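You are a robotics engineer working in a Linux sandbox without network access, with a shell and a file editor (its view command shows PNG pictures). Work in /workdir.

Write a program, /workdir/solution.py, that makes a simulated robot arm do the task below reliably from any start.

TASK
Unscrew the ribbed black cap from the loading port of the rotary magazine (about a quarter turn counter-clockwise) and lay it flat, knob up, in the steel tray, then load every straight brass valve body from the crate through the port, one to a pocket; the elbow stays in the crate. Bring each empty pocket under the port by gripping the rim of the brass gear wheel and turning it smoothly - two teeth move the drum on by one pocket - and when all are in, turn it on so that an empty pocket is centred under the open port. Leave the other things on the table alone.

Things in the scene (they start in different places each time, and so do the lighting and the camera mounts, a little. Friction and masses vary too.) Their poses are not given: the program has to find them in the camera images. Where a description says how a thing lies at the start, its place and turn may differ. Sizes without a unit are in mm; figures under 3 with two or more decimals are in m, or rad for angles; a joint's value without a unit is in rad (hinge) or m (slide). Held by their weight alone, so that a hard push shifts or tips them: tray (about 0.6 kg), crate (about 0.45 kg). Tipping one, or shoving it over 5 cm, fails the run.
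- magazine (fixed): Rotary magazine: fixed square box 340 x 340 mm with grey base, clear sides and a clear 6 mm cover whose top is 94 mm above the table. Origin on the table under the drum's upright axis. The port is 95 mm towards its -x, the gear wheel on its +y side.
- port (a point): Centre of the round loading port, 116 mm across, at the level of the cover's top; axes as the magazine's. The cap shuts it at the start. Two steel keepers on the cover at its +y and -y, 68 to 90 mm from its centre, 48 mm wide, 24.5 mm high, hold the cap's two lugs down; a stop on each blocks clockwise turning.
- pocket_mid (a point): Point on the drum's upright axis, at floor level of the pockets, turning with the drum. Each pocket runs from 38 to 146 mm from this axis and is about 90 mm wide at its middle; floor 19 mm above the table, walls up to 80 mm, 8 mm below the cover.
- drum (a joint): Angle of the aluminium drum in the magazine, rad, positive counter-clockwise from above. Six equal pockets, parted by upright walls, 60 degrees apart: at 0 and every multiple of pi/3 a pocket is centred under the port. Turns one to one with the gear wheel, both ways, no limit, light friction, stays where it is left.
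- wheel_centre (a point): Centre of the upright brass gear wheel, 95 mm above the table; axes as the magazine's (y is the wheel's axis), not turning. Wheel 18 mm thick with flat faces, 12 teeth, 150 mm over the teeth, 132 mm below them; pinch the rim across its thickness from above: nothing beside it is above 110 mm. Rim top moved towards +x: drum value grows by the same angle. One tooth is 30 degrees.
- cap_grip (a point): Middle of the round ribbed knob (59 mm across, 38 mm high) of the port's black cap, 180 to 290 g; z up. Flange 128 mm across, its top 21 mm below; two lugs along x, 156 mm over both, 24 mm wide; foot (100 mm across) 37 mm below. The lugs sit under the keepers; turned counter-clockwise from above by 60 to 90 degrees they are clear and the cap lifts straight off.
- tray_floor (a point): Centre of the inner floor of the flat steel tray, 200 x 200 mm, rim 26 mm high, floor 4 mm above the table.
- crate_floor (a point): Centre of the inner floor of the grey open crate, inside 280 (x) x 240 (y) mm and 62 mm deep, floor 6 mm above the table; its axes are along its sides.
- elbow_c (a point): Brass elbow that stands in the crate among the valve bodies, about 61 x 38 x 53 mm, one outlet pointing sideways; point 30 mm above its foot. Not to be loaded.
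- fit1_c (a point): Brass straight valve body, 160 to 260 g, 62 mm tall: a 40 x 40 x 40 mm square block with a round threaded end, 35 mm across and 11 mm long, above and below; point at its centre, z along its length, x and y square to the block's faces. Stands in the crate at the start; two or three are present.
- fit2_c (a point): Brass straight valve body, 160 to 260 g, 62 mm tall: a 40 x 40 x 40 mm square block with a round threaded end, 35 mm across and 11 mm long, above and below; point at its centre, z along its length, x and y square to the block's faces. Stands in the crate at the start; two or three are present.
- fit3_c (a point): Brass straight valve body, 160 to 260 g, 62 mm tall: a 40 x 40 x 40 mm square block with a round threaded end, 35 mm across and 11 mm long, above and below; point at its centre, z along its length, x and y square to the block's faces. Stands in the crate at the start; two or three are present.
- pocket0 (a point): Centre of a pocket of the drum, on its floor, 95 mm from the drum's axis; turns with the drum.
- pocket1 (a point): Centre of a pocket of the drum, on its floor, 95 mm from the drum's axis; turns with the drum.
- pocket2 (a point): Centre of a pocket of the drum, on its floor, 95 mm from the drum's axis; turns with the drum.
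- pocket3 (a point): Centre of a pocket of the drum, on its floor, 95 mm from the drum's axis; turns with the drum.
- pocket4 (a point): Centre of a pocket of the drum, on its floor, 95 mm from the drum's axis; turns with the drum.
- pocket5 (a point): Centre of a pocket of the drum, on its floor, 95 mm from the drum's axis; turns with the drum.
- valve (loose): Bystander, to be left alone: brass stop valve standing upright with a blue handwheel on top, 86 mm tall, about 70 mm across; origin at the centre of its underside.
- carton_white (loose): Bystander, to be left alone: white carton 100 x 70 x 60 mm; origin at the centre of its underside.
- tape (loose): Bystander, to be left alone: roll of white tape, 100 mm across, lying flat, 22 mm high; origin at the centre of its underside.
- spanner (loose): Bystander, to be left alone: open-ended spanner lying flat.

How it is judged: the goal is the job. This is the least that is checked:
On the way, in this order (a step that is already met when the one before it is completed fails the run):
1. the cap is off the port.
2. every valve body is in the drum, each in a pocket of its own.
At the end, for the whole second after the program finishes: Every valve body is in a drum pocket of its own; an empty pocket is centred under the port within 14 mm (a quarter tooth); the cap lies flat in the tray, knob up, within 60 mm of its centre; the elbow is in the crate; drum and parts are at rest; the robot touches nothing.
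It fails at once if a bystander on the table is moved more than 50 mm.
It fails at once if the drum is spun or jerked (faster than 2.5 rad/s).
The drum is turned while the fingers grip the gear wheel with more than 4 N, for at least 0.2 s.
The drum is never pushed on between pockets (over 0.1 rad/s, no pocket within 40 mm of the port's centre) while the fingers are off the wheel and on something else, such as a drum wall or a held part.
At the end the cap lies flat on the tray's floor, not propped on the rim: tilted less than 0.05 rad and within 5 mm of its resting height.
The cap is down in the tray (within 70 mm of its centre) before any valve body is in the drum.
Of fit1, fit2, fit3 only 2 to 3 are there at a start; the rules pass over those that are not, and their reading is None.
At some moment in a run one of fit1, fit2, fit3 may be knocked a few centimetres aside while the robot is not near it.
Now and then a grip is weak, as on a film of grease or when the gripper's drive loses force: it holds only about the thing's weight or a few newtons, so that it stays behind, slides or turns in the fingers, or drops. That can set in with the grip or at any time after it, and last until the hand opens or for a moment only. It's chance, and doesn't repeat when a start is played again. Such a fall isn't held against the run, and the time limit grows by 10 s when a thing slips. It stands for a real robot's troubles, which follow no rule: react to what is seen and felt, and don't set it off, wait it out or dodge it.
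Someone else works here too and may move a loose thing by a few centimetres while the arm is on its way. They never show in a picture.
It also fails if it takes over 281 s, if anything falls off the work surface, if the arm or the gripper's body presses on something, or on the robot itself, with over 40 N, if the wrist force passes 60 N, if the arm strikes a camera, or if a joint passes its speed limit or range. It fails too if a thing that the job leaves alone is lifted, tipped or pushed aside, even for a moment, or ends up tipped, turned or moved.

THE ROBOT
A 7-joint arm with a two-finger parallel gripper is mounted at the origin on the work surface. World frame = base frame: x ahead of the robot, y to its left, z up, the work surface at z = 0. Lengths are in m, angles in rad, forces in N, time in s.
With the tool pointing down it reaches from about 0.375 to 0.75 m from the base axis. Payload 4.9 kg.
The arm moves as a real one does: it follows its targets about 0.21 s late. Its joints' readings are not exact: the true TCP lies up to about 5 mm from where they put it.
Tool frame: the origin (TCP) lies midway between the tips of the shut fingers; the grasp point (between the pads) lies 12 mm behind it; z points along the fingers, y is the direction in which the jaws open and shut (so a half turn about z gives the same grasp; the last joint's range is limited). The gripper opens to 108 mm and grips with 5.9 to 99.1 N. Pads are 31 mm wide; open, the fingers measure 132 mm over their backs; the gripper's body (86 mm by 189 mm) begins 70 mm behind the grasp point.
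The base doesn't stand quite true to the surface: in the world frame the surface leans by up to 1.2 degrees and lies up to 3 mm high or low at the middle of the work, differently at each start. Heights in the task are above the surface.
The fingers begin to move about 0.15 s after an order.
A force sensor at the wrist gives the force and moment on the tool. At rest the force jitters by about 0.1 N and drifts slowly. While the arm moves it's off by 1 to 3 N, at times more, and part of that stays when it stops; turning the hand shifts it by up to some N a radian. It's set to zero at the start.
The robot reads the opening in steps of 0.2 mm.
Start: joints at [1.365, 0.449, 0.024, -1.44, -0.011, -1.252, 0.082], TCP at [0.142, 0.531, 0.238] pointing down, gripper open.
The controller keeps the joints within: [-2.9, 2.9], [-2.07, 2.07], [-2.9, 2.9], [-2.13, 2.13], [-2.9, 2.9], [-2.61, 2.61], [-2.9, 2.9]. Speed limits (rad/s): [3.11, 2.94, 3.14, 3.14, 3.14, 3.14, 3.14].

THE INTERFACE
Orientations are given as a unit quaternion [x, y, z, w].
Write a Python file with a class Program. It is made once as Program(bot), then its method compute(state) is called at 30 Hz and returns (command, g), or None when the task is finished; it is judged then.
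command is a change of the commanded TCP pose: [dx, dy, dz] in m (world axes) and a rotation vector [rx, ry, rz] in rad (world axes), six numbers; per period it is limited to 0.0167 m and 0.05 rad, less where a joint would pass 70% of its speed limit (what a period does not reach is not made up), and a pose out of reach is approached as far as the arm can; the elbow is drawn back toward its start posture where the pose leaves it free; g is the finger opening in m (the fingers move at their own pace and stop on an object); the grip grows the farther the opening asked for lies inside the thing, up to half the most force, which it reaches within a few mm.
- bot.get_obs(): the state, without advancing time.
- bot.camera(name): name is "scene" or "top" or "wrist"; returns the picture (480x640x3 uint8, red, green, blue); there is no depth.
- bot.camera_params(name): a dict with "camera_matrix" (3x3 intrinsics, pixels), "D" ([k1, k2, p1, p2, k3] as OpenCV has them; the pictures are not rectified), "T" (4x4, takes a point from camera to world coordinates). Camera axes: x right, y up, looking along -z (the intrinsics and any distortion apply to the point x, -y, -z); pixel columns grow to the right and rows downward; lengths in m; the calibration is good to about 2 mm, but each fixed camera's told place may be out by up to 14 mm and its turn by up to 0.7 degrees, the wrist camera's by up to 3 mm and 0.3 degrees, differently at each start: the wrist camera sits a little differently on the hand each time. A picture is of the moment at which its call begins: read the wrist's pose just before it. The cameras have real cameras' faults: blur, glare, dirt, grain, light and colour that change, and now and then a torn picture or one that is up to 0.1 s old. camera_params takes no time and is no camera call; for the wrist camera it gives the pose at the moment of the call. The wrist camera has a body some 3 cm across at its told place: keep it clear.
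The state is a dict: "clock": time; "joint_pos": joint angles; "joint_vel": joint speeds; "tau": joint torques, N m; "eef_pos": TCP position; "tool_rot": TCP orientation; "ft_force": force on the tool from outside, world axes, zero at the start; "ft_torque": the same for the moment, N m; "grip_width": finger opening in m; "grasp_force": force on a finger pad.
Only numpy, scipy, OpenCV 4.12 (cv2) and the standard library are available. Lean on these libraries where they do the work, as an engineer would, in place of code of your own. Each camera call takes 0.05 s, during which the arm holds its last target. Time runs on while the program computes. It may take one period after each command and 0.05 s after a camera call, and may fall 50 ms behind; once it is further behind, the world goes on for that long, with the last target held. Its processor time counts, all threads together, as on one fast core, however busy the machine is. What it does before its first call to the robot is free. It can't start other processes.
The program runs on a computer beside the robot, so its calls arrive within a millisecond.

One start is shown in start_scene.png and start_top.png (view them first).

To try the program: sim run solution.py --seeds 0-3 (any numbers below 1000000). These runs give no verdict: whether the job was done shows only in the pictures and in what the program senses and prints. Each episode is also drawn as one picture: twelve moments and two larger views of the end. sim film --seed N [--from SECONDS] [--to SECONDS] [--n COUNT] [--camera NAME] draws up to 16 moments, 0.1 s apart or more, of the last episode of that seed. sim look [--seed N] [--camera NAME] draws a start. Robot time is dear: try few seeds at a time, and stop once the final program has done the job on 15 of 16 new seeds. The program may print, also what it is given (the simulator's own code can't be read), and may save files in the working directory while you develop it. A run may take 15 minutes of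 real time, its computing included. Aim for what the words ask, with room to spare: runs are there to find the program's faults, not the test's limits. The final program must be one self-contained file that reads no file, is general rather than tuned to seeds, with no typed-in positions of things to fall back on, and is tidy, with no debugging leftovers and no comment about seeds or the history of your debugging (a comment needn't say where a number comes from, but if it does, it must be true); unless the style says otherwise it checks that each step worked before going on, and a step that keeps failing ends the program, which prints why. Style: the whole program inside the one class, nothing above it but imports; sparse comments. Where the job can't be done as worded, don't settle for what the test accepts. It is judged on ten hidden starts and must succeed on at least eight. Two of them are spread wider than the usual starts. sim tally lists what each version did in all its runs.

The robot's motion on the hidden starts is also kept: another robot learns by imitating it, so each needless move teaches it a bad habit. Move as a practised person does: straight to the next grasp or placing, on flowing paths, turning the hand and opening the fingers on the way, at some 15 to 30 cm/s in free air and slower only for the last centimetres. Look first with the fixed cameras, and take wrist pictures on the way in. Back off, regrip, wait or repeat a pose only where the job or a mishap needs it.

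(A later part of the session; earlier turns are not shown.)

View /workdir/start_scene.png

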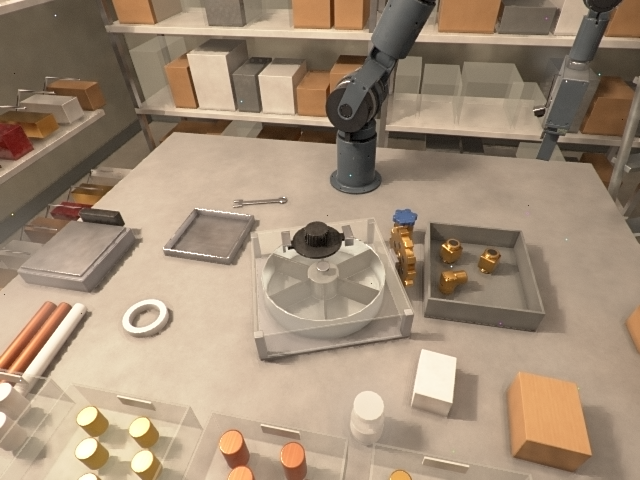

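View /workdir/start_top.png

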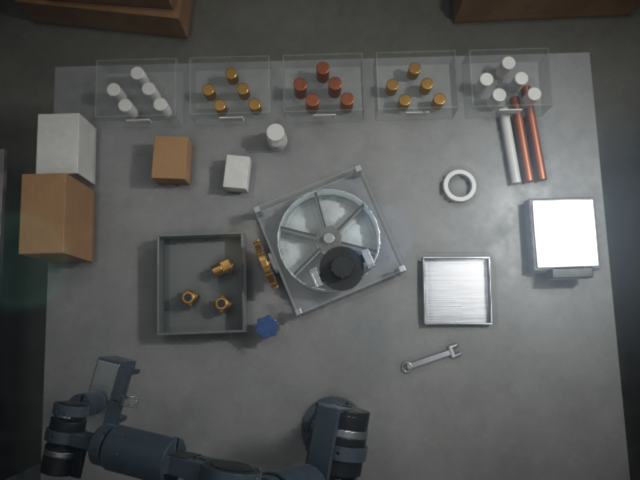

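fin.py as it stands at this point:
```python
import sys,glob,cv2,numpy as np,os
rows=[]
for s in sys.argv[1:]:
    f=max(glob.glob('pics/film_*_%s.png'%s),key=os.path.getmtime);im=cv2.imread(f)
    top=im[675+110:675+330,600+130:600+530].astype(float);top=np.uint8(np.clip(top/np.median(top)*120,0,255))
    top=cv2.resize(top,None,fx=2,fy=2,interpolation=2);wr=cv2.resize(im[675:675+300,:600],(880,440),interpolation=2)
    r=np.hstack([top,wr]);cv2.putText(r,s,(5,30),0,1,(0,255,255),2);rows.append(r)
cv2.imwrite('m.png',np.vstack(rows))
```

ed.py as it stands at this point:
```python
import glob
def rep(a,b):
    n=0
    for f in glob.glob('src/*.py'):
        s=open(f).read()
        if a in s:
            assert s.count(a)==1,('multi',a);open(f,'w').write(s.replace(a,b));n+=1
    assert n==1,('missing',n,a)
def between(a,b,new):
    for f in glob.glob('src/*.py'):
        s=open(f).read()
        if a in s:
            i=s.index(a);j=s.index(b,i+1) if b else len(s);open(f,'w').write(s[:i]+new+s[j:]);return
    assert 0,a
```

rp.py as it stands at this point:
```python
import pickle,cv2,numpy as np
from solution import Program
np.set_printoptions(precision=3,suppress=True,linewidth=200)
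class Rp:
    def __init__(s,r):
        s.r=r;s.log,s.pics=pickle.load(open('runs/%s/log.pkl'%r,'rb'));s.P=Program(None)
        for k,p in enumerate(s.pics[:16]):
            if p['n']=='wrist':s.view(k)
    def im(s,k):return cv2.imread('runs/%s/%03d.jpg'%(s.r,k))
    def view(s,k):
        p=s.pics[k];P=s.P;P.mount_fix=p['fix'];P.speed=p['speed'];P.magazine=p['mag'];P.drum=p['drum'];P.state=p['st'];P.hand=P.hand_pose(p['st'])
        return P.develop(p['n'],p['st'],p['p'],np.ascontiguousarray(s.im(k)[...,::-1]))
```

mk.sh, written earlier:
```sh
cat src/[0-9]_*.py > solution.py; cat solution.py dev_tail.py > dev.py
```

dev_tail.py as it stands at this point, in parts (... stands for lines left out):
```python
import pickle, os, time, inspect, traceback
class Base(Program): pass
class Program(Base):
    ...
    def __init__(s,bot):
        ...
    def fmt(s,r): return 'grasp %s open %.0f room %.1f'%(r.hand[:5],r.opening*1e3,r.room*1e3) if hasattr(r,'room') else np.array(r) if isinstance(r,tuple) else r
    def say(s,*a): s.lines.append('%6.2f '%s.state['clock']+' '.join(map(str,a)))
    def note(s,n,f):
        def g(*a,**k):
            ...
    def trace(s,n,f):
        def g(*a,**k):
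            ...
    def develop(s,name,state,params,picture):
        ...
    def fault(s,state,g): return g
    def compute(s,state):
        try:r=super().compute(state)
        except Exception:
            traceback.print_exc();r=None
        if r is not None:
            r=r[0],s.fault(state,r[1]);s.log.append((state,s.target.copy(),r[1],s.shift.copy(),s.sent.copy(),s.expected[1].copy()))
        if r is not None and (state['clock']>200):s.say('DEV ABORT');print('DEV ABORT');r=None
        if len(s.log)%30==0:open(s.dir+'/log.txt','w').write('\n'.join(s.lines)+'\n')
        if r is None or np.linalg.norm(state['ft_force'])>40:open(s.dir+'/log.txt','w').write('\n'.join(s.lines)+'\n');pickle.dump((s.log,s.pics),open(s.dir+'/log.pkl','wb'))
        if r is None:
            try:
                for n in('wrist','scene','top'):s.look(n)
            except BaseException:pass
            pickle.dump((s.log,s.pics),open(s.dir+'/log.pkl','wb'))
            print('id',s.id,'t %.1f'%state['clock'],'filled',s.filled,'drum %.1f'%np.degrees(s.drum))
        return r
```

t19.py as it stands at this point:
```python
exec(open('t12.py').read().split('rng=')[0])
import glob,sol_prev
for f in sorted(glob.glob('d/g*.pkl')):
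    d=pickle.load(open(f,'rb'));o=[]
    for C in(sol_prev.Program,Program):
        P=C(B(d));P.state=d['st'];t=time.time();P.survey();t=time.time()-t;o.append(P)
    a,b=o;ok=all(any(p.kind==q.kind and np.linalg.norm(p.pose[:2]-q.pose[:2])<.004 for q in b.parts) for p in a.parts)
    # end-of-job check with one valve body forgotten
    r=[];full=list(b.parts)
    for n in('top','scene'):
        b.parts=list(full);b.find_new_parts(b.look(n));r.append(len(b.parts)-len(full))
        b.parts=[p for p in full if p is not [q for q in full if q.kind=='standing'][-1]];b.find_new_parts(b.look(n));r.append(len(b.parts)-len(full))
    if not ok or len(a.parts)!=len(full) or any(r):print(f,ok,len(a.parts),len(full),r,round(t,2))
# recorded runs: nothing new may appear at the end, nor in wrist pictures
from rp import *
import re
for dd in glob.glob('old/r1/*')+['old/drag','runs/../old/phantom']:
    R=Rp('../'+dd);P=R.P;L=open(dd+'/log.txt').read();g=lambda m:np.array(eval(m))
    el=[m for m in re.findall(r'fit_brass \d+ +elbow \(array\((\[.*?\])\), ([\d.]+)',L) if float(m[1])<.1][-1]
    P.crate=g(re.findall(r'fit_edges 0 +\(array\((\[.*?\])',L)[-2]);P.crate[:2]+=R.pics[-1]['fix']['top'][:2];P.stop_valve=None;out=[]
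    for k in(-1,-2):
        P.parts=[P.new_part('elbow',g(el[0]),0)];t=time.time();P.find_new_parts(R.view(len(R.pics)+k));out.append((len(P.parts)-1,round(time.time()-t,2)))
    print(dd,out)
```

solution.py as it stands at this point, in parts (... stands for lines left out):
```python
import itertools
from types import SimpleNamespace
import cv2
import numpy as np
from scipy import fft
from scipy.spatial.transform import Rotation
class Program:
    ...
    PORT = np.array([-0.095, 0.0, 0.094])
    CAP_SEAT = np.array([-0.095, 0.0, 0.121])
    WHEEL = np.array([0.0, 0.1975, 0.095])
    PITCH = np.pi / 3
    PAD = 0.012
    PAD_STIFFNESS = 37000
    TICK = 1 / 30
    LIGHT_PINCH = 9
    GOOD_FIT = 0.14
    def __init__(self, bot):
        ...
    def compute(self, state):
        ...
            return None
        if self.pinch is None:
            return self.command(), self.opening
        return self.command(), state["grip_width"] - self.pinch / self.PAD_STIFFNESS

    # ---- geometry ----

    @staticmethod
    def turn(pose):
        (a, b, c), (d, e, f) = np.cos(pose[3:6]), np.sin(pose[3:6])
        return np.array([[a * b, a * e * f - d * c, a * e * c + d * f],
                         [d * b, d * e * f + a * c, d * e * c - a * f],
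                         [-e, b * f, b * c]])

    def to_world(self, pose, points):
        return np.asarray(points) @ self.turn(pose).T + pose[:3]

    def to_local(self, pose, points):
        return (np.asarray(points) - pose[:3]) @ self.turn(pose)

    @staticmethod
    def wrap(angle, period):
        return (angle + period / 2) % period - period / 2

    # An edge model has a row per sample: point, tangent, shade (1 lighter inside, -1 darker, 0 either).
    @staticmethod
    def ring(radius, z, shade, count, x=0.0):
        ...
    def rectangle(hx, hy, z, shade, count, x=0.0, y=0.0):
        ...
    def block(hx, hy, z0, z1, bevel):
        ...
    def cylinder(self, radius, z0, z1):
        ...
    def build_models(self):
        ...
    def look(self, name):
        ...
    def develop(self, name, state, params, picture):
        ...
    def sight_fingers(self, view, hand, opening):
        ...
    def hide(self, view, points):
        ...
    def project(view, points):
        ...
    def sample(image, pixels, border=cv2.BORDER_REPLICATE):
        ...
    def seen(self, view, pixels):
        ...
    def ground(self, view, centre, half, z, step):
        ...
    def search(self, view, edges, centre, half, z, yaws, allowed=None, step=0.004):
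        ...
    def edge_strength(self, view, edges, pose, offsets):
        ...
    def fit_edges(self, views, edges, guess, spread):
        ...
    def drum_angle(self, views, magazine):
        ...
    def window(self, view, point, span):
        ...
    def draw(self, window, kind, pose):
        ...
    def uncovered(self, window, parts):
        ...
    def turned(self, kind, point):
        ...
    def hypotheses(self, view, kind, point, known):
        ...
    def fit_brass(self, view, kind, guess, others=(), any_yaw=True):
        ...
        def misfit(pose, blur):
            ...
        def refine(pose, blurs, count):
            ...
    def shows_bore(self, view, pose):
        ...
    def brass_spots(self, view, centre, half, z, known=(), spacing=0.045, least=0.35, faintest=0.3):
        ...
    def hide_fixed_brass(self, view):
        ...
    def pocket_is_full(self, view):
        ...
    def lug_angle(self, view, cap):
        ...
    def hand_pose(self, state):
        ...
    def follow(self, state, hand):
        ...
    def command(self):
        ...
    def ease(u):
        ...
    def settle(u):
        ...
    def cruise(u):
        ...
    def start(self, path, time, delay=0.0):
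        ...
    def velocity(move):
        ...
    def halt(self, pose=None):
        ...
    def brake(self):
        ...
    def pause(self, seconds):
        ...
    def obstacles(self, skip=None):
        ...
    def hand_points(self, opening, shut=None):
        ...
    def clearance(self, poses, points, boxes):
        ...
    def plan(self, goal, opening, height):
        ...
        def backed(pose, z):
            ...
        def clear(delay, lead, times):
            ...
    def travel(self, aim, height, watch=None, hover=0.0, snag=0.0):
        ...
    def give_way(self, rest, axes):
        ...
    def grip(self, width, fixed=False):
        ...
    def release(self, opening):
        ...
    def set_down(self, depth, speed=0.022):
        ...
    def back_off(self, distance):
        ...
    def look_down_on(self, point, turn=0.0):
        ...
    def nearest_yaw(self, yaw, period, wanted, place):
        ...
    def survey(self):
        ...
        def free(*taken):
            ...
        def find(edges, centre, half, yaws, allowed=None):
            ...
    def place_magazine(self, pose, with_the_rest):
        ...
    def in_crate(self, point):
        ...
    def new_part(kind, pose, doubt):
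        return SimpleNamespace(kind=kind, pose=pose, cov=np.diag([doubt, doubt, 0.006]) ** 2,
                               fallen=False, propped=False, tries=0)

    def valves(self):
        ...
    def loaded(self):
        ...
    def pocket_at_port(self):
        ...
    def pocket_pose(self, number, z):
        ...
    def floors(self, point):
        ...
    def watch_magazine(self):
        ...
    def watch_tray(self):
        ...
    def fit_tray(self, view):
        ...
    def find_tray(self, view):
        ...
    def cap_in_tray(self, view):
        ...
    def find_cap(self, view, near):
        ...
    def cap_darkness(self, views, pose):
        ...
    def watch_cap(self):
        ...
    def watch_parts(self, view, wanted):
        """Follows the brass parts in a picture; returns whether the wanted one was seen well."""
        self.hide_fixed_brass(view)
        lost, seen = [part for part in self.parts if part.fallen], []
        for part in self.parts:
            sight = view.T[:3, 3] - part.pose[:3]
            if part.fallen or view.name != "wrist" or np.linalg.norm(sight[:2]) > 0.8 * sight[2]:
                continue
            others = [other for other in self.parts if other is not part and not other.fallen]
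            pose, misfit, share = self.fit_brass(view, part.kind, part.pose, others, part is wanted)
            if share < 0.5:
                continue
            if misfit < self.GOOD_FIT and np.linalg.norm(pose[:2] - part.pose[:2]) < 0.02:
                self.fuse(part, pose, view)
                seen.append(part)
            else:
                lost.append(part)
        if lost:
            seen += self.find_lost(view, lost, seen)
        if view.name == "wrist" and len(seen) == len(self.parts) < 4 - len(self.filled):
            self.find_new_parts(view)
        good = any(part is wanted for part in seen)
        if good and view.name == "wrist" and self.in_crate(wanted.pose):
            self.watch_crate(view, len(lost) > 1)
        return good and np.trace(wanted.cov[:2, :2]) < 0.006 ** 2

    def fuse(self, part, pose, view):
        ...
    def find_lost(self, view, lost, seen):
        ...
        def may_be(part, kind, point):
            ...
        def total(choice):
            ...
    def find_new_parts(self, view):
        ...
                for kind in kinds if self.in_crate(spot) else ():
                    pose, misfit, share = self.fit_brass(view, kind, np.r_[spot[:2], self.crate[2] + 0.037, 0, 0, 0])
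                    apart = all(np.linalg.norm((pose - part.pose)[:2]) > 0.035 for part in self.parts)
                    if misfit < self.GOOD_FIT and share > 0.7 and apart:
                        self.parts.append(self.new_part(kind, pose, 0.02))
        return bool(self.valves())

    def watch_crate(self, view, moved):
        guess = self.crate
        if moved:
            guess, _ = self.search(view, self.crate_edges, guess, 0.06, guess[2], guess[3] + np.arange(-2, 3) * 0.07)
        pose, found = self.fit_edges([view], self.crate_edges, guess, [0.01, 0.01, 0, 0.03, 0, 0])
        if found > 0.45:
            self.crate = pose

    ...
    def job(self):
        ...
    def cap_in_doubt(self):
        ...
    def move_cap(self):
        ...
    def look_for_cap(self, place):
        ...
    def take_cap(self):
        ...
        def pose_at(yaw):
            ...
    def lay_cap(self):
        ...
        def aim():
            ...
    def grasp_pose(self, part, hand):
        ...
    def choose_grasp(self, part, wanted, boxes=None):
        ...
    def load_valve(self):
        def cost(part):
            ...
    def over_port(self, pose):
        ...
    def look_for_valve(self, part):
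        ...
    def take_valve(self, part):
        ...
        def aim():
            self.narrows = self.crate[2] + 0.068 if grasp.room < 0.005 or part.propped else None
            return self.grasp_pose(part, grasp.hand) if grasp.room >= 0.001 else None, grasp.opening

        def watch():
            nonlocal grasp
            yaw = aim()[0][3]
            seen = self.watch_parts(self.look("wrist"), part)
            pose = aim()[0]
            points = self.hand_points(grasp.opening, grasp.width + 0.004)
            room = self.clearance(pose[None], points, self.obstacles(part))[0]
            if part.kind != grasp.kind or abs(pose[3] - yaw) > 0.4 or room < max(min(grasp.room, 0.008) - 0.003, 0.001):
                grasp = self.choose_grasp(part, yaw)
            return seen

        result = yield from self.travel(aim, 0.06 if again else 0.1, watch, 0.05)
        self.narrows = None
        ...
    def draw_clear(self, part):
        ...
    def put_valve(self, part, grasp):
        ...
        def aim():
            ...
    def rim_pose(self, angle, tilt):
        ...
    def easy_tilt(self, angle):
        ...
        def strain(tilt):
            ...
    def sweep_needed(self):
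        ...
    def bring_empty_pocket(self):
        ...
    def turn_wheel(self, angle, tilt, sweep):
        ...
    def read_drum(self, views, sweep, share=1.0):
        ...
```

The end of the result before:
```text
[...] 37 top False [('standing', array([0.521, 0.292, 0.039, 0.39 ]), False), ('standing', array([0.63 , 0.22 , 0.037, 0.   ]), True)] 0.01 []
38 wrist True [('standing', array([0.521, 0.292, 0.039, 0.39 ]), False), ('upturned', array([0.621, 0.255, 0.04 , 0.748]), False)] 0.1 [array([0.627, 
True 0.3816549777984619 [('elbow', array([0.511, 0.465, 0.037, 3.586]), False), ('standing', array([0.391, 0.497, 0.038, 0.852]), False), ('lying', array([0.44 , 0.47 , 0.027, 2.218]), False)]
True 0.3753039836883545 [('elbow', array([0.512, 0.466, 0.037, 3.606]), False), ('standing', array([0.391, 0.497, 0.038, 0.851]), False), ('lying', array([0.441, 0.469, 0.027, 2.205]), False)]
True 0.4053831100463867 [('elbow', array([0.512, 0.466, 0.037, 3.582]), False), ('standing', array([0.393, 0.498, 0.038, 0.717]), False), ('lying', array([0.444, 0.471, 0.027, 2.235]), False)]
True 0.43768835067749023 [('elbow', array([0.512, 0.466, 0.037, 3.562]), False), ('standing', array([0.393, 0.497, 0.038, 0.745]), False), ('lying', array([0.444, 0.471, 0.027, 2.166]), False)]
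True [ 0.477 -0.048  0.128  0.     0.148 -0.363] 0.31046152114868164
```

```bash
cd /workdir && cp final.txt final_prev3.txt; md5sum solution.py; sim run solution.py --seeds 700-703 2>&1 | grep -v drawn | sed 's/(forces.*limit)//' | cut -c1-220 | tee final.txt; python3 fin.py 700 701 702 703
```

View /workdir/m.png

```text
39e6e9764b7173ef79655fdb2bd5c945  solution.py
seed 700: ran (47.66 s, 0.14 s of it while the program computed)
  peaks : {'wrist_N': 26.46, 'joint_speed': 0.62}; upsets: ['tray was moved 31 mm at 8.4 s', 'fit3 knocked at 45.4 s']
  printed:
    Done: 2 valve bodies loaded.
seed 701: ran (46.41 s, 0.16 s of it while the program computed)
  peaks : {'wrist_N': 25.31, 'joint_speed': 0.62}; upsets: ['tray was moved 23 mm at 8.2 s', 'fit2 knocked at 26.7 s']
  printed:
    Done: 2 valve bodies loaded.
seed 702: ran (57.55 s, 0.17 s of it while the program computed)
  peaks : {'wrist_N': 20.8, 'joint_speed': 0.6}
  printed:
    Done: 3 valve bodies loaded.
seed 703: ran (58.01 s, 0.16 s of it while the program computed)
  peaks : {'wrist_N': 24.63, 'joint_speed': 0.61}
  printed:
    Done: 3 valve bodies loaded.
4 run
```

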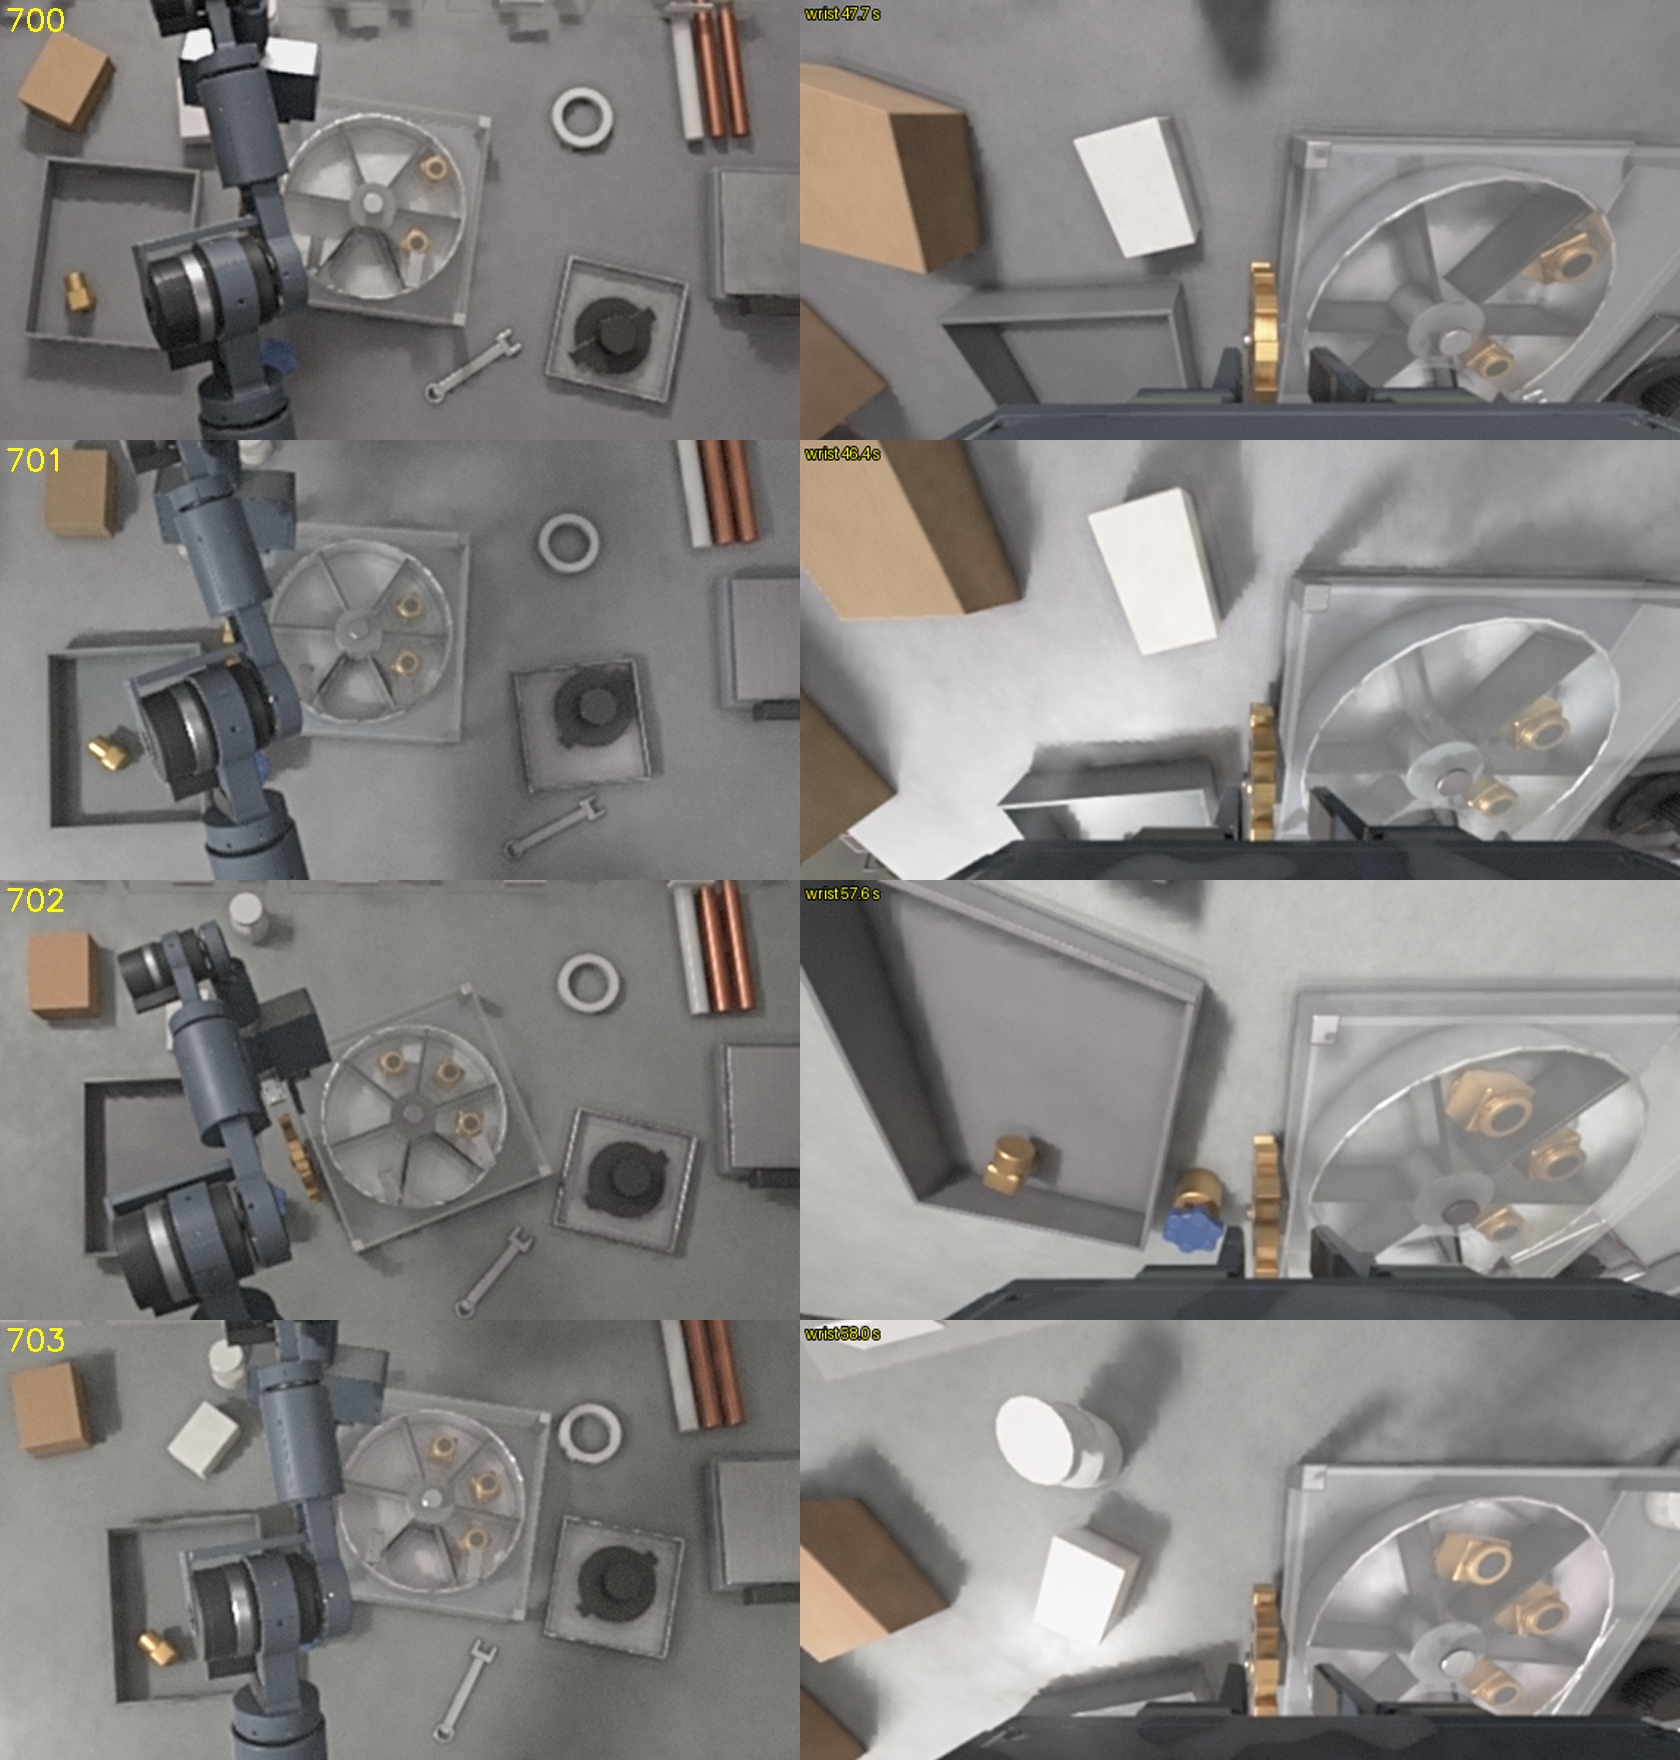

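```bash
cd /workdir && sim run solution.py --seeds 704-707 2>&1 | grep -v drawn | sed 's/(forces.*limit)//' | cut -c1-220 | tee -a final.txt; python3 fin.py 704 705 706 707
```

View /workdir/m.png

```text
seed 704: ran (58.9 s, 0.12 s of it while the program computed)
  peaks : {'wrist_N': 24.53, 'joint_speed': 0.57}; upsets: ['tray was moved 15 mm at 8.7 s', 'fit1 knocked at 26.9 s']
  printed:
    Done: 3 valve bodies loaded.
seed 705: ran (58.69 s, 0.28 s of it while the program computed)
  peaks : {'wrist_N': 26.46, 'joint_speed': 0.61}; upsets: ['tray was moved 32 mm at 8.6 s', 'fit1 knocked at 52.7 s']
  printed:
    Done: 3 valve bodies loaded.
seed 706: stopped at 25.70 s: the force at the wrist passed 60 N (25.7 s, 0.23 s of it while the program computed)
  peaks : {'wrist_N': 76.48, 'joint_speed': 0.44}; upsets: ['fit3 knocked at 24.2 s']
  printed:
    The cap is not where it should be: looking for it.
seed 707: ran (68.7 s, 0.1 s of it while the program computed)
  peaks : {'wrist_N': 29.57, 'joint_speed': 0.62}; upsets: ['fit3 knocked at 30.4 s']
  printed:
    A valve body is not where it should be: looking for it.
    Done: 3 valve bodies loaded.
4 run
```

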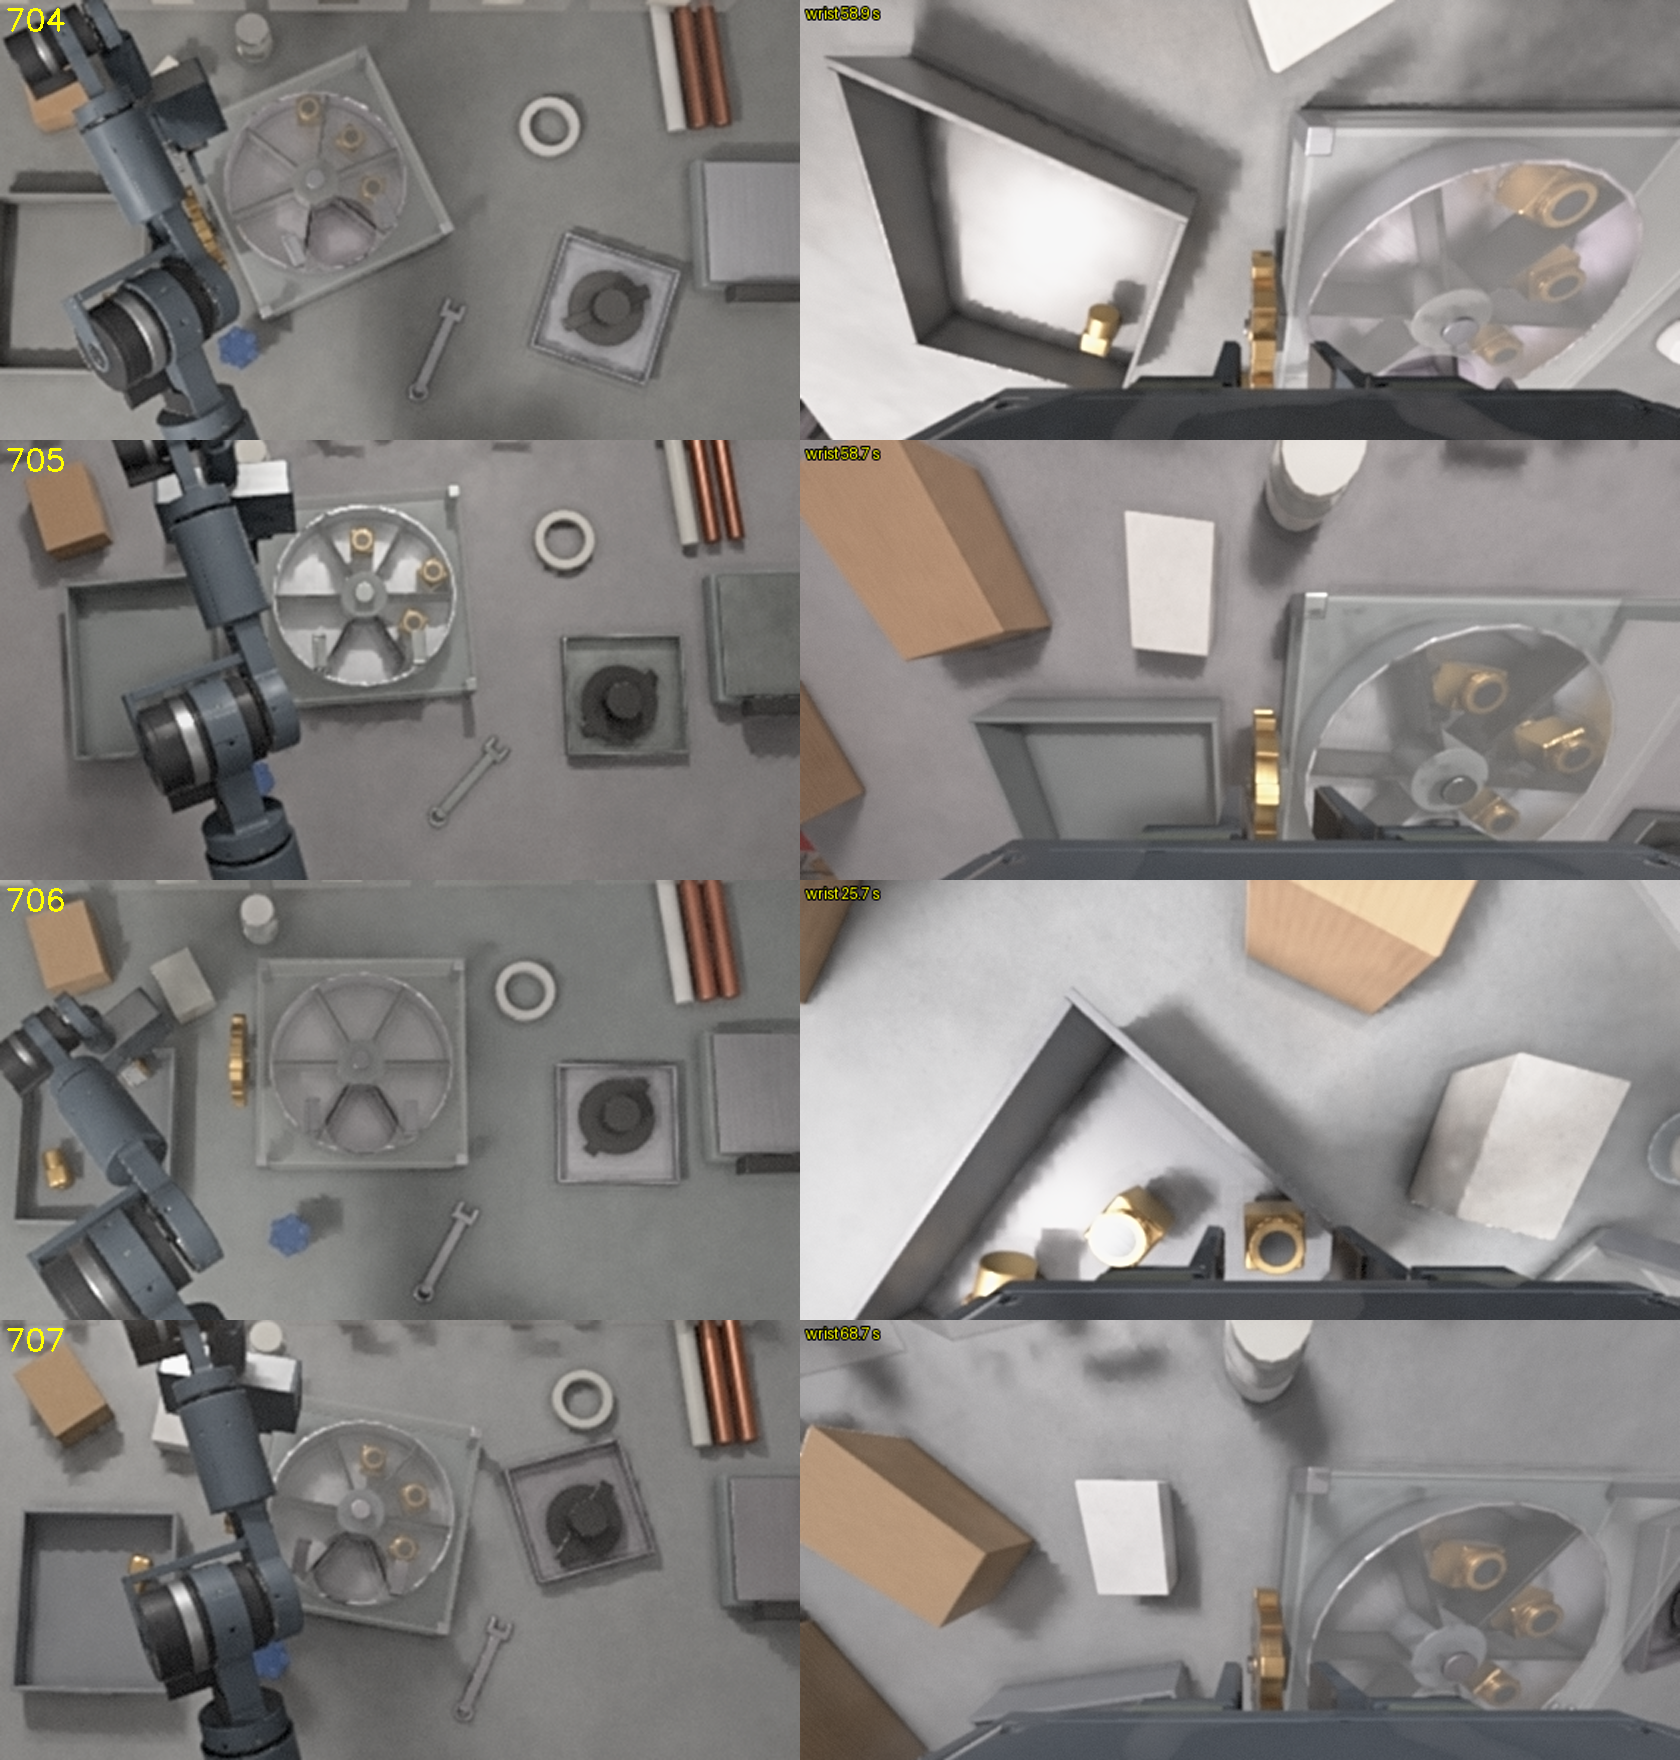

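```bash
cd /workdir && rm -rf runs/*; sed "s/state\['clock'\]>200/state['clock']>27/" dev.py > exp.py; sim run exp.py --seeds 706 | cut -c1-150; . ./mkf.sh; show;  awk '$1<.1 || $1>16' runs/*/log.txt | cut -c1-150 | head -90
```

```text
seed 706: ran (28.48 s, 0.18 s of it while the program computed)
  peaks (forces smoothed over 0.04 s; joint_speed as a share of its limit): {'wrist_N': 27.62, 'joint_speed': 0.61}; upsets: ['fit3 knocked at 25.4 s'
  printed:
    DEV ABORT
    id 55785 t 27.0 filled {0} drum 0.5
seed 706 drawn, picture: /workdir/pics/film_124_706.png
1 run
runs/55785
  6.98 take_cap True 6.4s hand [ 0.517 -0.029  0.113  1.306 -0.   ] w 58.4 gf 50 Fmax 5 drum -26.2
 10.90 lay_cap True 3.9s hand [ 0.518 -0.458  0.028  0.792  0.   ] w 61.5 gf 0 Fmax 12 drum -26.2
 16.98 turn_wheel [0.227 0.225] 1.4s hand [ 0.624  0.168  0.14  -0.014  0.226] w 18.0 gf 16 Fmax 12 drum 0.5
 20.25 take_valve grasp [ 0.     0.    -0.004  0.     0.   ] open 66 room 20.3 3.0s hand [0.571 0.348 0.034 0.725 0.   ] w 39.8 gf 49 Fmax 4 drum 0.5
 24.15 put_valve True 3.9s hand [ 0.517 -0.028  0.043  1.564  0.   ] w 42.9 gf 0 Fmax 30 drum 0.5
 27.03 DEV ABORT
  0.00      . fit_edges 0   (array([ 0.621, -0.035,  0.   , -0.008,  0.   ,  0.   ]), 0.876)
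  0.00      . fit_edges 0   (array([ 0.532,  0.395,  0.   , -0.017,  0.   ,  0.   ]), 0.886)
  0.00      . fit_edges 0   (array([ 0.528, -0.465,  0.   ,  0.021,  0.   ,  0.   ]), 0.819)
  0.00      . fit_brass 0  standing (array([0.455, 0.468, 0.037, 0.67 , 0.   , 0.   ]), 0.41, 1.0)
  0.00      . fit_brass 0  elbow (array([0.446, 0.463, 0.037, 0.243, 0.   , 0.   ]), 0.032, 1.0)
  0.00      . fit_brass 0  standing (array([ 0.561,  0.424,  0.037, -0.09 ,  0.   ,  0.   ]), -0.005, 1.0)
  0.00      . fit_brass 0  standing (array([0.584, 0.339, 0.037, 0.69 , 0.   , 0.   ]), -0.002, 1.0)
  0.00      . fit_brass 0  standing (array([0.485, 0.363, 0.037, 1.345, 0.   , 0.   ]), -0.012, 1.0)
  0.00      . fit_edges 1   (array([ 0.605, -0.026,  0.003, -0.004,  0.   ,  0.   ]), 0.77)
  0.00      . drum_angle 1   -0.45378560551852554
  0.00      . fit_edges 2   (array([ 0.52 , -0.46 ,  0.   , -0.002,  0.   ,  0.   ]), 0.846)
  0.00      . fit_tray 2   (array([ 0.52 , -0.46 ,  0.   , -0.002,  0.   ,  0.   ]), np.float32(0.6179764), 0.846)
  0.00      . find_tray 2   True
  0.00      . fit_edges 3   (array([ 0.523, -0.459,  0.   , -0.013,  0.   ,  0.   ]), 0.586)
  0.00      . fit_tray 3   (array([ 0.523, -0.459,  0.   , -0.013,  0.   ,  0.   ]), np.float32(0.6555357), 0.586)
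  0.00      . fit_edges 4   (array([0.144, 0.531, 0.242, 1.309, 0.   , 0.   ]), 0.976)
 16.98      . drum_angle 21   0.00872664625997166
 16.98      . pocket_is_full 21   False
 16.98      . pocket_is_full 21   False
 16.98 turn_wheel [0.227 0.225] 1.4s hand [ 0.624  0.168  0.14  -0.014  0.226] shift [-0.3  0.6 -1. ] w 18.0 gf 16 Fmax 12 drum 0.5
 17.28 release None 0.3s hand [ 0.624  0.168  0.14  -0.015  0.229] shift [-0.3  0.6 -1. ] w 20.8 gf 0 Fmax 9 drum 0.5
 17.28      . fit_edges 22   (array([ 0.522, -0.46 ,  0.001,  0.007,  0.   ,  0.   ]), 0.838)
 17.28      . fit_tray 22   (array([ 0.522, -0.46 ,  0.001,  0.007,  0.   ,  0.   ]), np.float32(0.53242165), 0.838)
 17.28      . find_tray 22   True
 17.28      . fit_edges 22   (array([ 0.52 , -0.456,  0.042,  0.   ,  0.   ,  0.   ]), 0.92)
 17.28      . lug_angle 22   2.303834612632515
 17.28      . cap_in_tray 22   True
 17.28      . choose_grasp 22   grasp [ 0.     0.    -0.004  0.     0.   ] open 66 room 17.8
 17.28      . choose_grasp 22   grasp [ 0.     0.    -0.004  0.     0.   ] open 66 room 20.3
 17.28      . choose_grasp 22   grasp [ 0.     0.    -0.004 -1.571  0.   ] open 66 room 28.4
 17.28      . choose_grasp 22   grasp [ 0.     0.    -0.004  0.     0.   ] open 66 room 20.3
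 17.28      . watch_parts 23   False
 17.58      . watch_parts 24   False
 17.87      . fit_brass 25  standing (array([0.572, 0.347, 0.038, 0.751, 0.   , 0.   ]), 0.013, 1.0)
 17.87      . fit_edges 25   (array([0.52 , 0.403, 0.001, 0.005, 0.   , 0.   ]), 0.358)
 17.87      . watch_parts 25   False
 18.15      . fit_brass 26  standing (array([0.574, 0.346, 0.039, 0.738, 0.   , 0.   ]), 0.143, 1.0)
 18.15      . find_lost 26   0
 18.15      . watch_parts 26   False
 18.43      . fit_brass 27  standing (array([0.549, 0.436, 0.038, 0.122, 0.   , 0.   ]), 0.107, 1.0)
 18.43      . fit_brass 27  standing (array([0.57 , 0.349, 0.039, 0.704, 0.   , 0.   ]), -0.044, 1.0)
 18.43      . fit_brass 27  standing (array([0.473, 0.372, 0.038, 1.38 , 0.   , 0.   ]), 0.004, 0.821)
 18.43      . fit_edges 27   (array([ 0.511,  0.408,  0.001, -0.025,  0.   ,  0.   ]), 0.382)
 18.43      . watch_parts 27   False
 18.72      . fit_brass 28  elbow (array([0.432, 0.475, 0.038, 0.279, 0.   , 0.   ]), 0.168, 1.0)
 18.72      . fit_brass 28  standing (array([ 0.547,  0.437,  0.039, -0.032,  0.   ,  0.   ]), -0.032, 1.0)
 18.72      . fit_brass 28  standing (array([0.57 , 0.348, 0.038, 0.762, 0.   , 0.   ]), 0.003, 0.99)
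 18.72      . fit_brass 28  standing (array([0.471, 0.373, 0.038, 1.341, 0.   , 0.   ]), -0.047, 0.825)
 18.72      . find_lost 28   0
 18.72      . fit_edges 28   (array([ 0.533,  0.409,  0.001, -0.021,  0.   ,  0.   ]), 0.462)
 18.72      . watch_parts 28   False
 19.00      . fit_brass 29  elbow (array([0.431, 0.475, 0.038, 0.261, 0.   , 0.   ]), 0.214, 0.974)
 19.00      . fit_brass 29  standing (array([ 0.546,  0.436,  0.039, -0.036,  0.   ,  0.   ]), -0.044, 1.0)
 19.00      . fit_brass 29  standing (array([0.57 , 0.347, 0.038, 0.716, 0.   , 0.   ]), -0.021, 1.0)
 19.00      . fit_brass 29  standing (array([0.472, 0.371, 0.039, 1.342, 0.   , 0.   ]), 0.004, 0.179)
 19.00      . find_lost 29   0
 19.00      . fit_edges 29   (array([ 0.528,  0.409,  0.001, -0.02 ,  0.   ,  0.   ]), 0.348)
 19.00      . watch_parts 29   True
 19.78 travel arrived 2.5s hand [0.571 0.348 0.038 0.725 0.001] shift [-4.1  3.2 -0.3] w 66.0 gf 0 Fmax 3 drum 0.5
 20.25 grip True 0.5s hand [0.571 0.348 0.034 0.725 0.   ] shift [-4.1  3.2 -0.3] w 39.8 gf 49 Fmax 4 drum 0.5
 20.25 take_valve grasp [ 0.     0.    -0.004  0.     0.   ] open 66 room 20.3 3.0s hand [0.571 0.348 0.034 0.725 0.   ] shift [-4.1  3.2 -0.3] w 39.8
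 21.42      . watch_magazine 30   True
 21.70      . watch_magazine 31   True
 21.98      . watch_magazine 32   True
 22.27      . fit_edges 33   (array([ 0.611, -0.028,  0.001, -0.017,  0.   ,  0.   ]), 0.262)
 22.27      . watch_magazine 33   True
 22.55      . fit_edges 34   (array([ 0.612, -0.029,  0.001, -0.016,  0.   ,  0.   ]), 0.297)
 22.55      . watch_magazine 34   True
 22.83      . fit_edges 35   (array([ 0.612, -0.029,  0.001, -0.015,  0.   ,  0.   ]), 0.211)
 22.83      . watch_magazine 35   True
 23.25 travel arrived 3.0s hand [ 0.518 -0.028  0.072  1.564 -0.001] shift [-0.1  0.   0. ] w 39.9 gf 14 Fmax 5 drum 0.5
 23.95 set_down True 0.7s hand [ 0.517 -0.028  0.044  1.565  0.   ] shift [0. 0. 0.] w 39.9 gf 14 Fmax 3 drum 0.5
 24.15 release None 0.2s hand [ 0.517 -0.028  0.043  1.564  0.   ] shift [0. 0. 0.] w 42.9 gf 0 Fmax 30 drum 0.5
 24.15 put_valve True 3.9s hand [ 0.517 -0.028  0.043  1.564  0.   ] shift [0. 0. 0.] w 42.9 gf 0 Fmax 30 drum 0.5
 24.15      . watch_magazine 36   True
 24.43      . watch_magazine 37   True
 24.72      . watch_magazine 38   True
 25.00      . fit_edges 39   (array([ 0.612, -0.028,  0.001, -0.014,  0.   ,  0.   ]), 0.212)
 25.00      . watch_magazine 39   True
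 25.28      . fit_edges 40   (array([ 0.612, -0.028,  0.001, -0.016,  0.   ,  0.   ]), 0.283)
 25.28      . watch_magazine 40   True
 25.57      . fit_edges 41   (array([ 0.612, -0.029,  0.001, -0.016,  0.   ,  0.   ]), 0.244)
 25.57      . watch_magazine 41   True
 25.85      . fit_edges 42   (array([ 0.613, -0.029,  0.001, -0.017,  0.   ,  0.   ]), 0.238)
 25.85      . watch_magazine 42   True
 26.13      . fit_edges 43   (array([ 0.613, -0.029,  0.001, -0.017,  0.   ,  0.   ]), 0.268)
 26.13      . watch_magazine 43   True
 26.42      . fit_edges 44   (array([ 0.615, -0.027,  0.001, -0.016,  0.   ,  0.   ]), 0.229)
 26.42      . watch_magazine 44   True
 27.00 travel arrived 2.9s hand [ 0.586  0.164  0.144  0.014 -0.509] shift [0.5 0.2 0. ] w 52.0 gf 0 Fmax 2 drum 0.5
```

```bash
cd /workdir && cat > t22.py <<'E'
import re,glob,numpy as np
np.set_printoptions(precision=0,suppress=True,linewidth=220)
g=lambda m:np.array(eval(m))
for d in glob.glob('old/r1/*')+['old/'+x for x in('phantom','drag','slot','corner','upturned','wall','swap')]+glob.glob('runs/*'):
    L=open(d+'/log.txt').read()
    cr=g(re.findall(r'fit_edges 0 +\(array\((\[.*?\])',L)[-2])
    P0=[(k,g(p)) for k,p,m in re.findall(r'fit_brass 0 +(\w+) \(array\((\[.*?\])\), ([-\d.]+)',L) if float(m)<.1]
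    W=[(int(n),k,g(p)) for n,k,p,m,s in re.findall(r'fit_brass (\d+) +(\w+) \(array\((\[.*?\])\), ([-\d.]+), ([\d.]+)',L) if int(n)>0 and float(m)<.06 and float(s)>.95]
    S=[]
    for k,p in P0:
        v=[q[:2]-p[:2] for n,kk,q in W if kk==k and np.linalg.norm(q[:2]-p[:2])<.04]
        if v:S.append(np.median(v[:8],axis=0))
    m=np.median(S,axis=0)
    E=[(g(p)-cr,float(f)) for n,p,f in re.findall(r'fit_edges (\d+) +\(array\((\[.*?\])\), ([\d.]+)',L) if int(n)>0 and np.linalg.norm(g(p)[:2]-cr[:2])<.06 and g(p)[2]<.02]
    print(d,'parts',[tuple(np.int32(np.round((s-m)*1e3)).tolist()) for s in S],'edge fits',' '.join('%d,%d,%.0f(%.2f)'%(*np.round((e[:2]-m)*1e3),e[3]*140,f) for e,f in E if f>.45)[:230])
E
python3 t22.py
```

```text
old/r1/60549 parts [(0, 0)] edge fits -1,-4,3(0.47) -1,-2,3(0.48) 1,1,1(0.52) 2,1,1(0.62) 2,4,2(0.56) 2,5,1(0.65) 1,4,-1(0.56)
old/r1/40578 parts [(1, 1), (-39, -15), (0, 0)] edge fits 
old/r1/69012 parts [(-13, -15), (13, 15)] edge fits 
old/r1/62375 parts [(-1, 0), (1, 0), (0, 0)] edge fits 5,3,4(0.60) 4,4,4(0.63) 2,5,4(0.55)
old/r1/05054 parts [(1, 0), (0, 0), (-2, 0)] edge fits -1,-2,2(0.47) 2,0,0(0.63) 2,0,0(0.63) 2,0,0(0.63) 2,0,0(0.51) 1,-1,1(0.50) 3,2,1(0.50)
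old/phantom parts [(3, 1), (0, 0), (-1, -2)] edge fits 6,-8,4(0.47)
old/drag parts [(0, 1), (0, -2), (-1, 0)] edge fits 2,-2,1(0.46) 2,-2,2(0.47) 0,-1,0(0.52) -1,0,2(0.48) -1,-1,2(0.55) -2,-1,3(0.49) -3,-2,2(0.52) -3,-2,1(0.52) -3,-2,1(0.51) -2,-2,2(0.49) -2,-2,1(0.52) -2,-2,1(0.53) -2,-2,1(0.52) -2,-1,1(0.56) -2,-1,1(0.48) -1,0,1(0.55) -1,1,1(0.55
old/slot parts [(0, 1), (0, -2), (-1, 0)] edge fits 2,-2,1(0.45) 2,-2,2(0.47) 0,-1,0(0.53) -1,0,2(0.48) -1,-1,2(0.54) -2,-1,3(0.50) -3,-2,2(0.54) -3,-2,1(0.52) -3,-2,1(0.52) -2,-2,1(0.49) 1,-5,1(0.45) -2,-2,0(0.52)
old/corner parts [(0, 0), (0, -1), (-1, 1)] edge fits 2,-3,1(0.46) 2,-3,2(0.47) 0,-2,0(0.52) -1,-1,2(0.46) -1,-2,3(0.50) -2,-2,3(0.50) -2,-3,1(0.52) -2,-3,1(0.52) -2,-3,1(0.51) -2,5,1(0.70) -1,5,1(0.69) -1,5,0(0.70) -2,5,1(0.70) -4,6,2(0.56) -3,9,-2(0.69) -3,9,-2(0.69)
old/upturned parts [(0, 0)] edge fits -1,-2,3(0.48)
old/wall parts [(2, 1), (-1, -1), (0, 1), (0, -1)] edge fits 2,2,2(0.48) 2,2,4(0.50) 2,2,4(0.52) 2,2,4(0.53) 1,4,4(0.46) 1,4,3(0.54) 1,-3,3(0.61) 1,1,3(0.52) 3,5,0(0.66)
old/swap parts [(-1, 0), (1, 0)] edge fits 6,0,0(0.61) 5,4,3(0.59) 4,3,2(0.49)
runs/55785 parts [(0, 2), (0, -2)] edge fits 15,3,-1(0.46)
```

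```bash
cd /workdir && mv runs/55785 old/rim; python3 - <<'E'
from ed import *
between('''    def watch_crate(self''',None,'''    def place_crate(self):
        """Two parts that still stand where they stood give the crate's place better than its faint rim does."""
        vague = [part for part in self.parts if np.trace(part.cov[:2, :2]) > 0.008 ** 2]
        shifts = [(part.pose[:3] - self.to_world(self.crate, part.home))[:2] for part in self.parts
                  if not part.fallen and not any(part is other for other in vague)]
        agreed = [(a + b) / 2 for a, b in itertools.combinations(shifts, 2) if np.linalg.norm(a - b) < 0.006]
        for pose in [self.crate] + [part.pose for part in vague] if agreed else []:
            pose[:2] += np.mean(agreed, axis=0)

''')
between('''        good = any(part is wanted for part in seen)''','''    def fuse''','''        self.place_crate()
        return any(part is wanted for part in seen) and np.trace(wanted.cov[:2, :2]) < 0.006 ** 2

''')
rep('''    @staticmethod
    def new_part(kind, pose, doubt):''','''    def new_part(self, kind, pose, doubt):''')
rep('''                               fallen=False, propped=False, tries=0)''','''                               home=self.to_local(self.crate, pose[:3]), fallen=False, propped=False, tries=0)''')
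rep('''            self.narrows = self.crate[2] + 0.068 if grasp.room < 0.005 or part.propped else None
            return self.grasp_pose(part, grasp.hand) if grasp.room >= 0.001 else None, grasp.opening
''','''            return self.grasp_pose(part, grasp.hand) if grasp.room >= 0.001 else None, grasp.opening
''')
rep('''                grasp = self.choose_grasp(part, yaw)
            return seen
''','''                grasp = self.choose_grasp(part, yaw)
                room = grasp.room
            self.narrows = self.crate[2] + 0.068 if room < 0.01 or part.propped else None
            return seen
''')
E
sh mk.sh; python3 -m pyflakes solution.py; awk 'length>120' solution.py; cat > t23.py <<'E'
from rp import *
import re,glob
g=lambda m:np.array(eval(m))
for d in ['old/rim','old/swap','old/phantom','old/wall','old/drag']+glob.glob('old/r1/*'):
    R=Rp('../'+d);P=R.P;L=open(d+'/log.txt').read()
    ks=[int(k) for k,t in re.findall(r'watch_parts (\d+) +(\w+)',L.split('take_valve')[0])]
    fix=np.r_[R.pics[ks[0]]['fix']['top'],0,0,0]
    P.crate=g(re.findall(r'fit_edges 0 +\(array\((\[.*?\])',L)[-2])+fix;c0=P.crate.copy();P.stop_valve=None
    P.parts=[P.new_part(k,g(p)+fix,.02) for k,p,m in re.findall(r'fit_brass 0 +(\w+) \(array\((\[.*?\])\), ([-\d.]+)',L) if float(m)<.1];o=[]
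    for k in ks:P.watch_parts(R.view(k),P.valves()[0]);o.append('%d,%d'%tuple(np.round((P.crate-c0)[:2]*1e3)))
    print(d,c0[:2],' '.join(o))
E
python3 t23.py
```

```text
old/rim [0.523 0.401] 0,0 0,0 0,0 0,0 0,0 0,0 -5,4
old/swap [0.517 0.418] 0,0 0,0 0,0 0,0 0,0 0,0 0,0
old/phantom [0.415 0.295] 0,0 0,0 0,0 0,0 0,0 0,5
old/wall [0.524 0.337] 0,0 0,0 0,0 0,0 0,0 0,0 -4,2
old/drag [0.61  0.272] -5,4 -5,4 -5,4 -5,4 -5,4 -5,4 -5,4
old/r1/60549 [0.584 0.288] 0,0 0,0 0,0 0,0 0,0 0,0 0,0
old/r1/40578 [0.443 0.404] 0,0 0,0 0,0 0,0 0,0 0,0 0,0 -3,4
old/r1/69012 [0.498 0.418] 0,0 0,0 0,0 0,0 0,0 0,0 0,0
old/r1/62375 [0.442 0.325] 0,0 0,0 0,0 0,0 0,0 -1,3 -1,5 -1,4
old/r1/05054 [0.488 0.221] 0,0 0,0 0,0 0,0 0,0 0,0 0,0 -5,4
```

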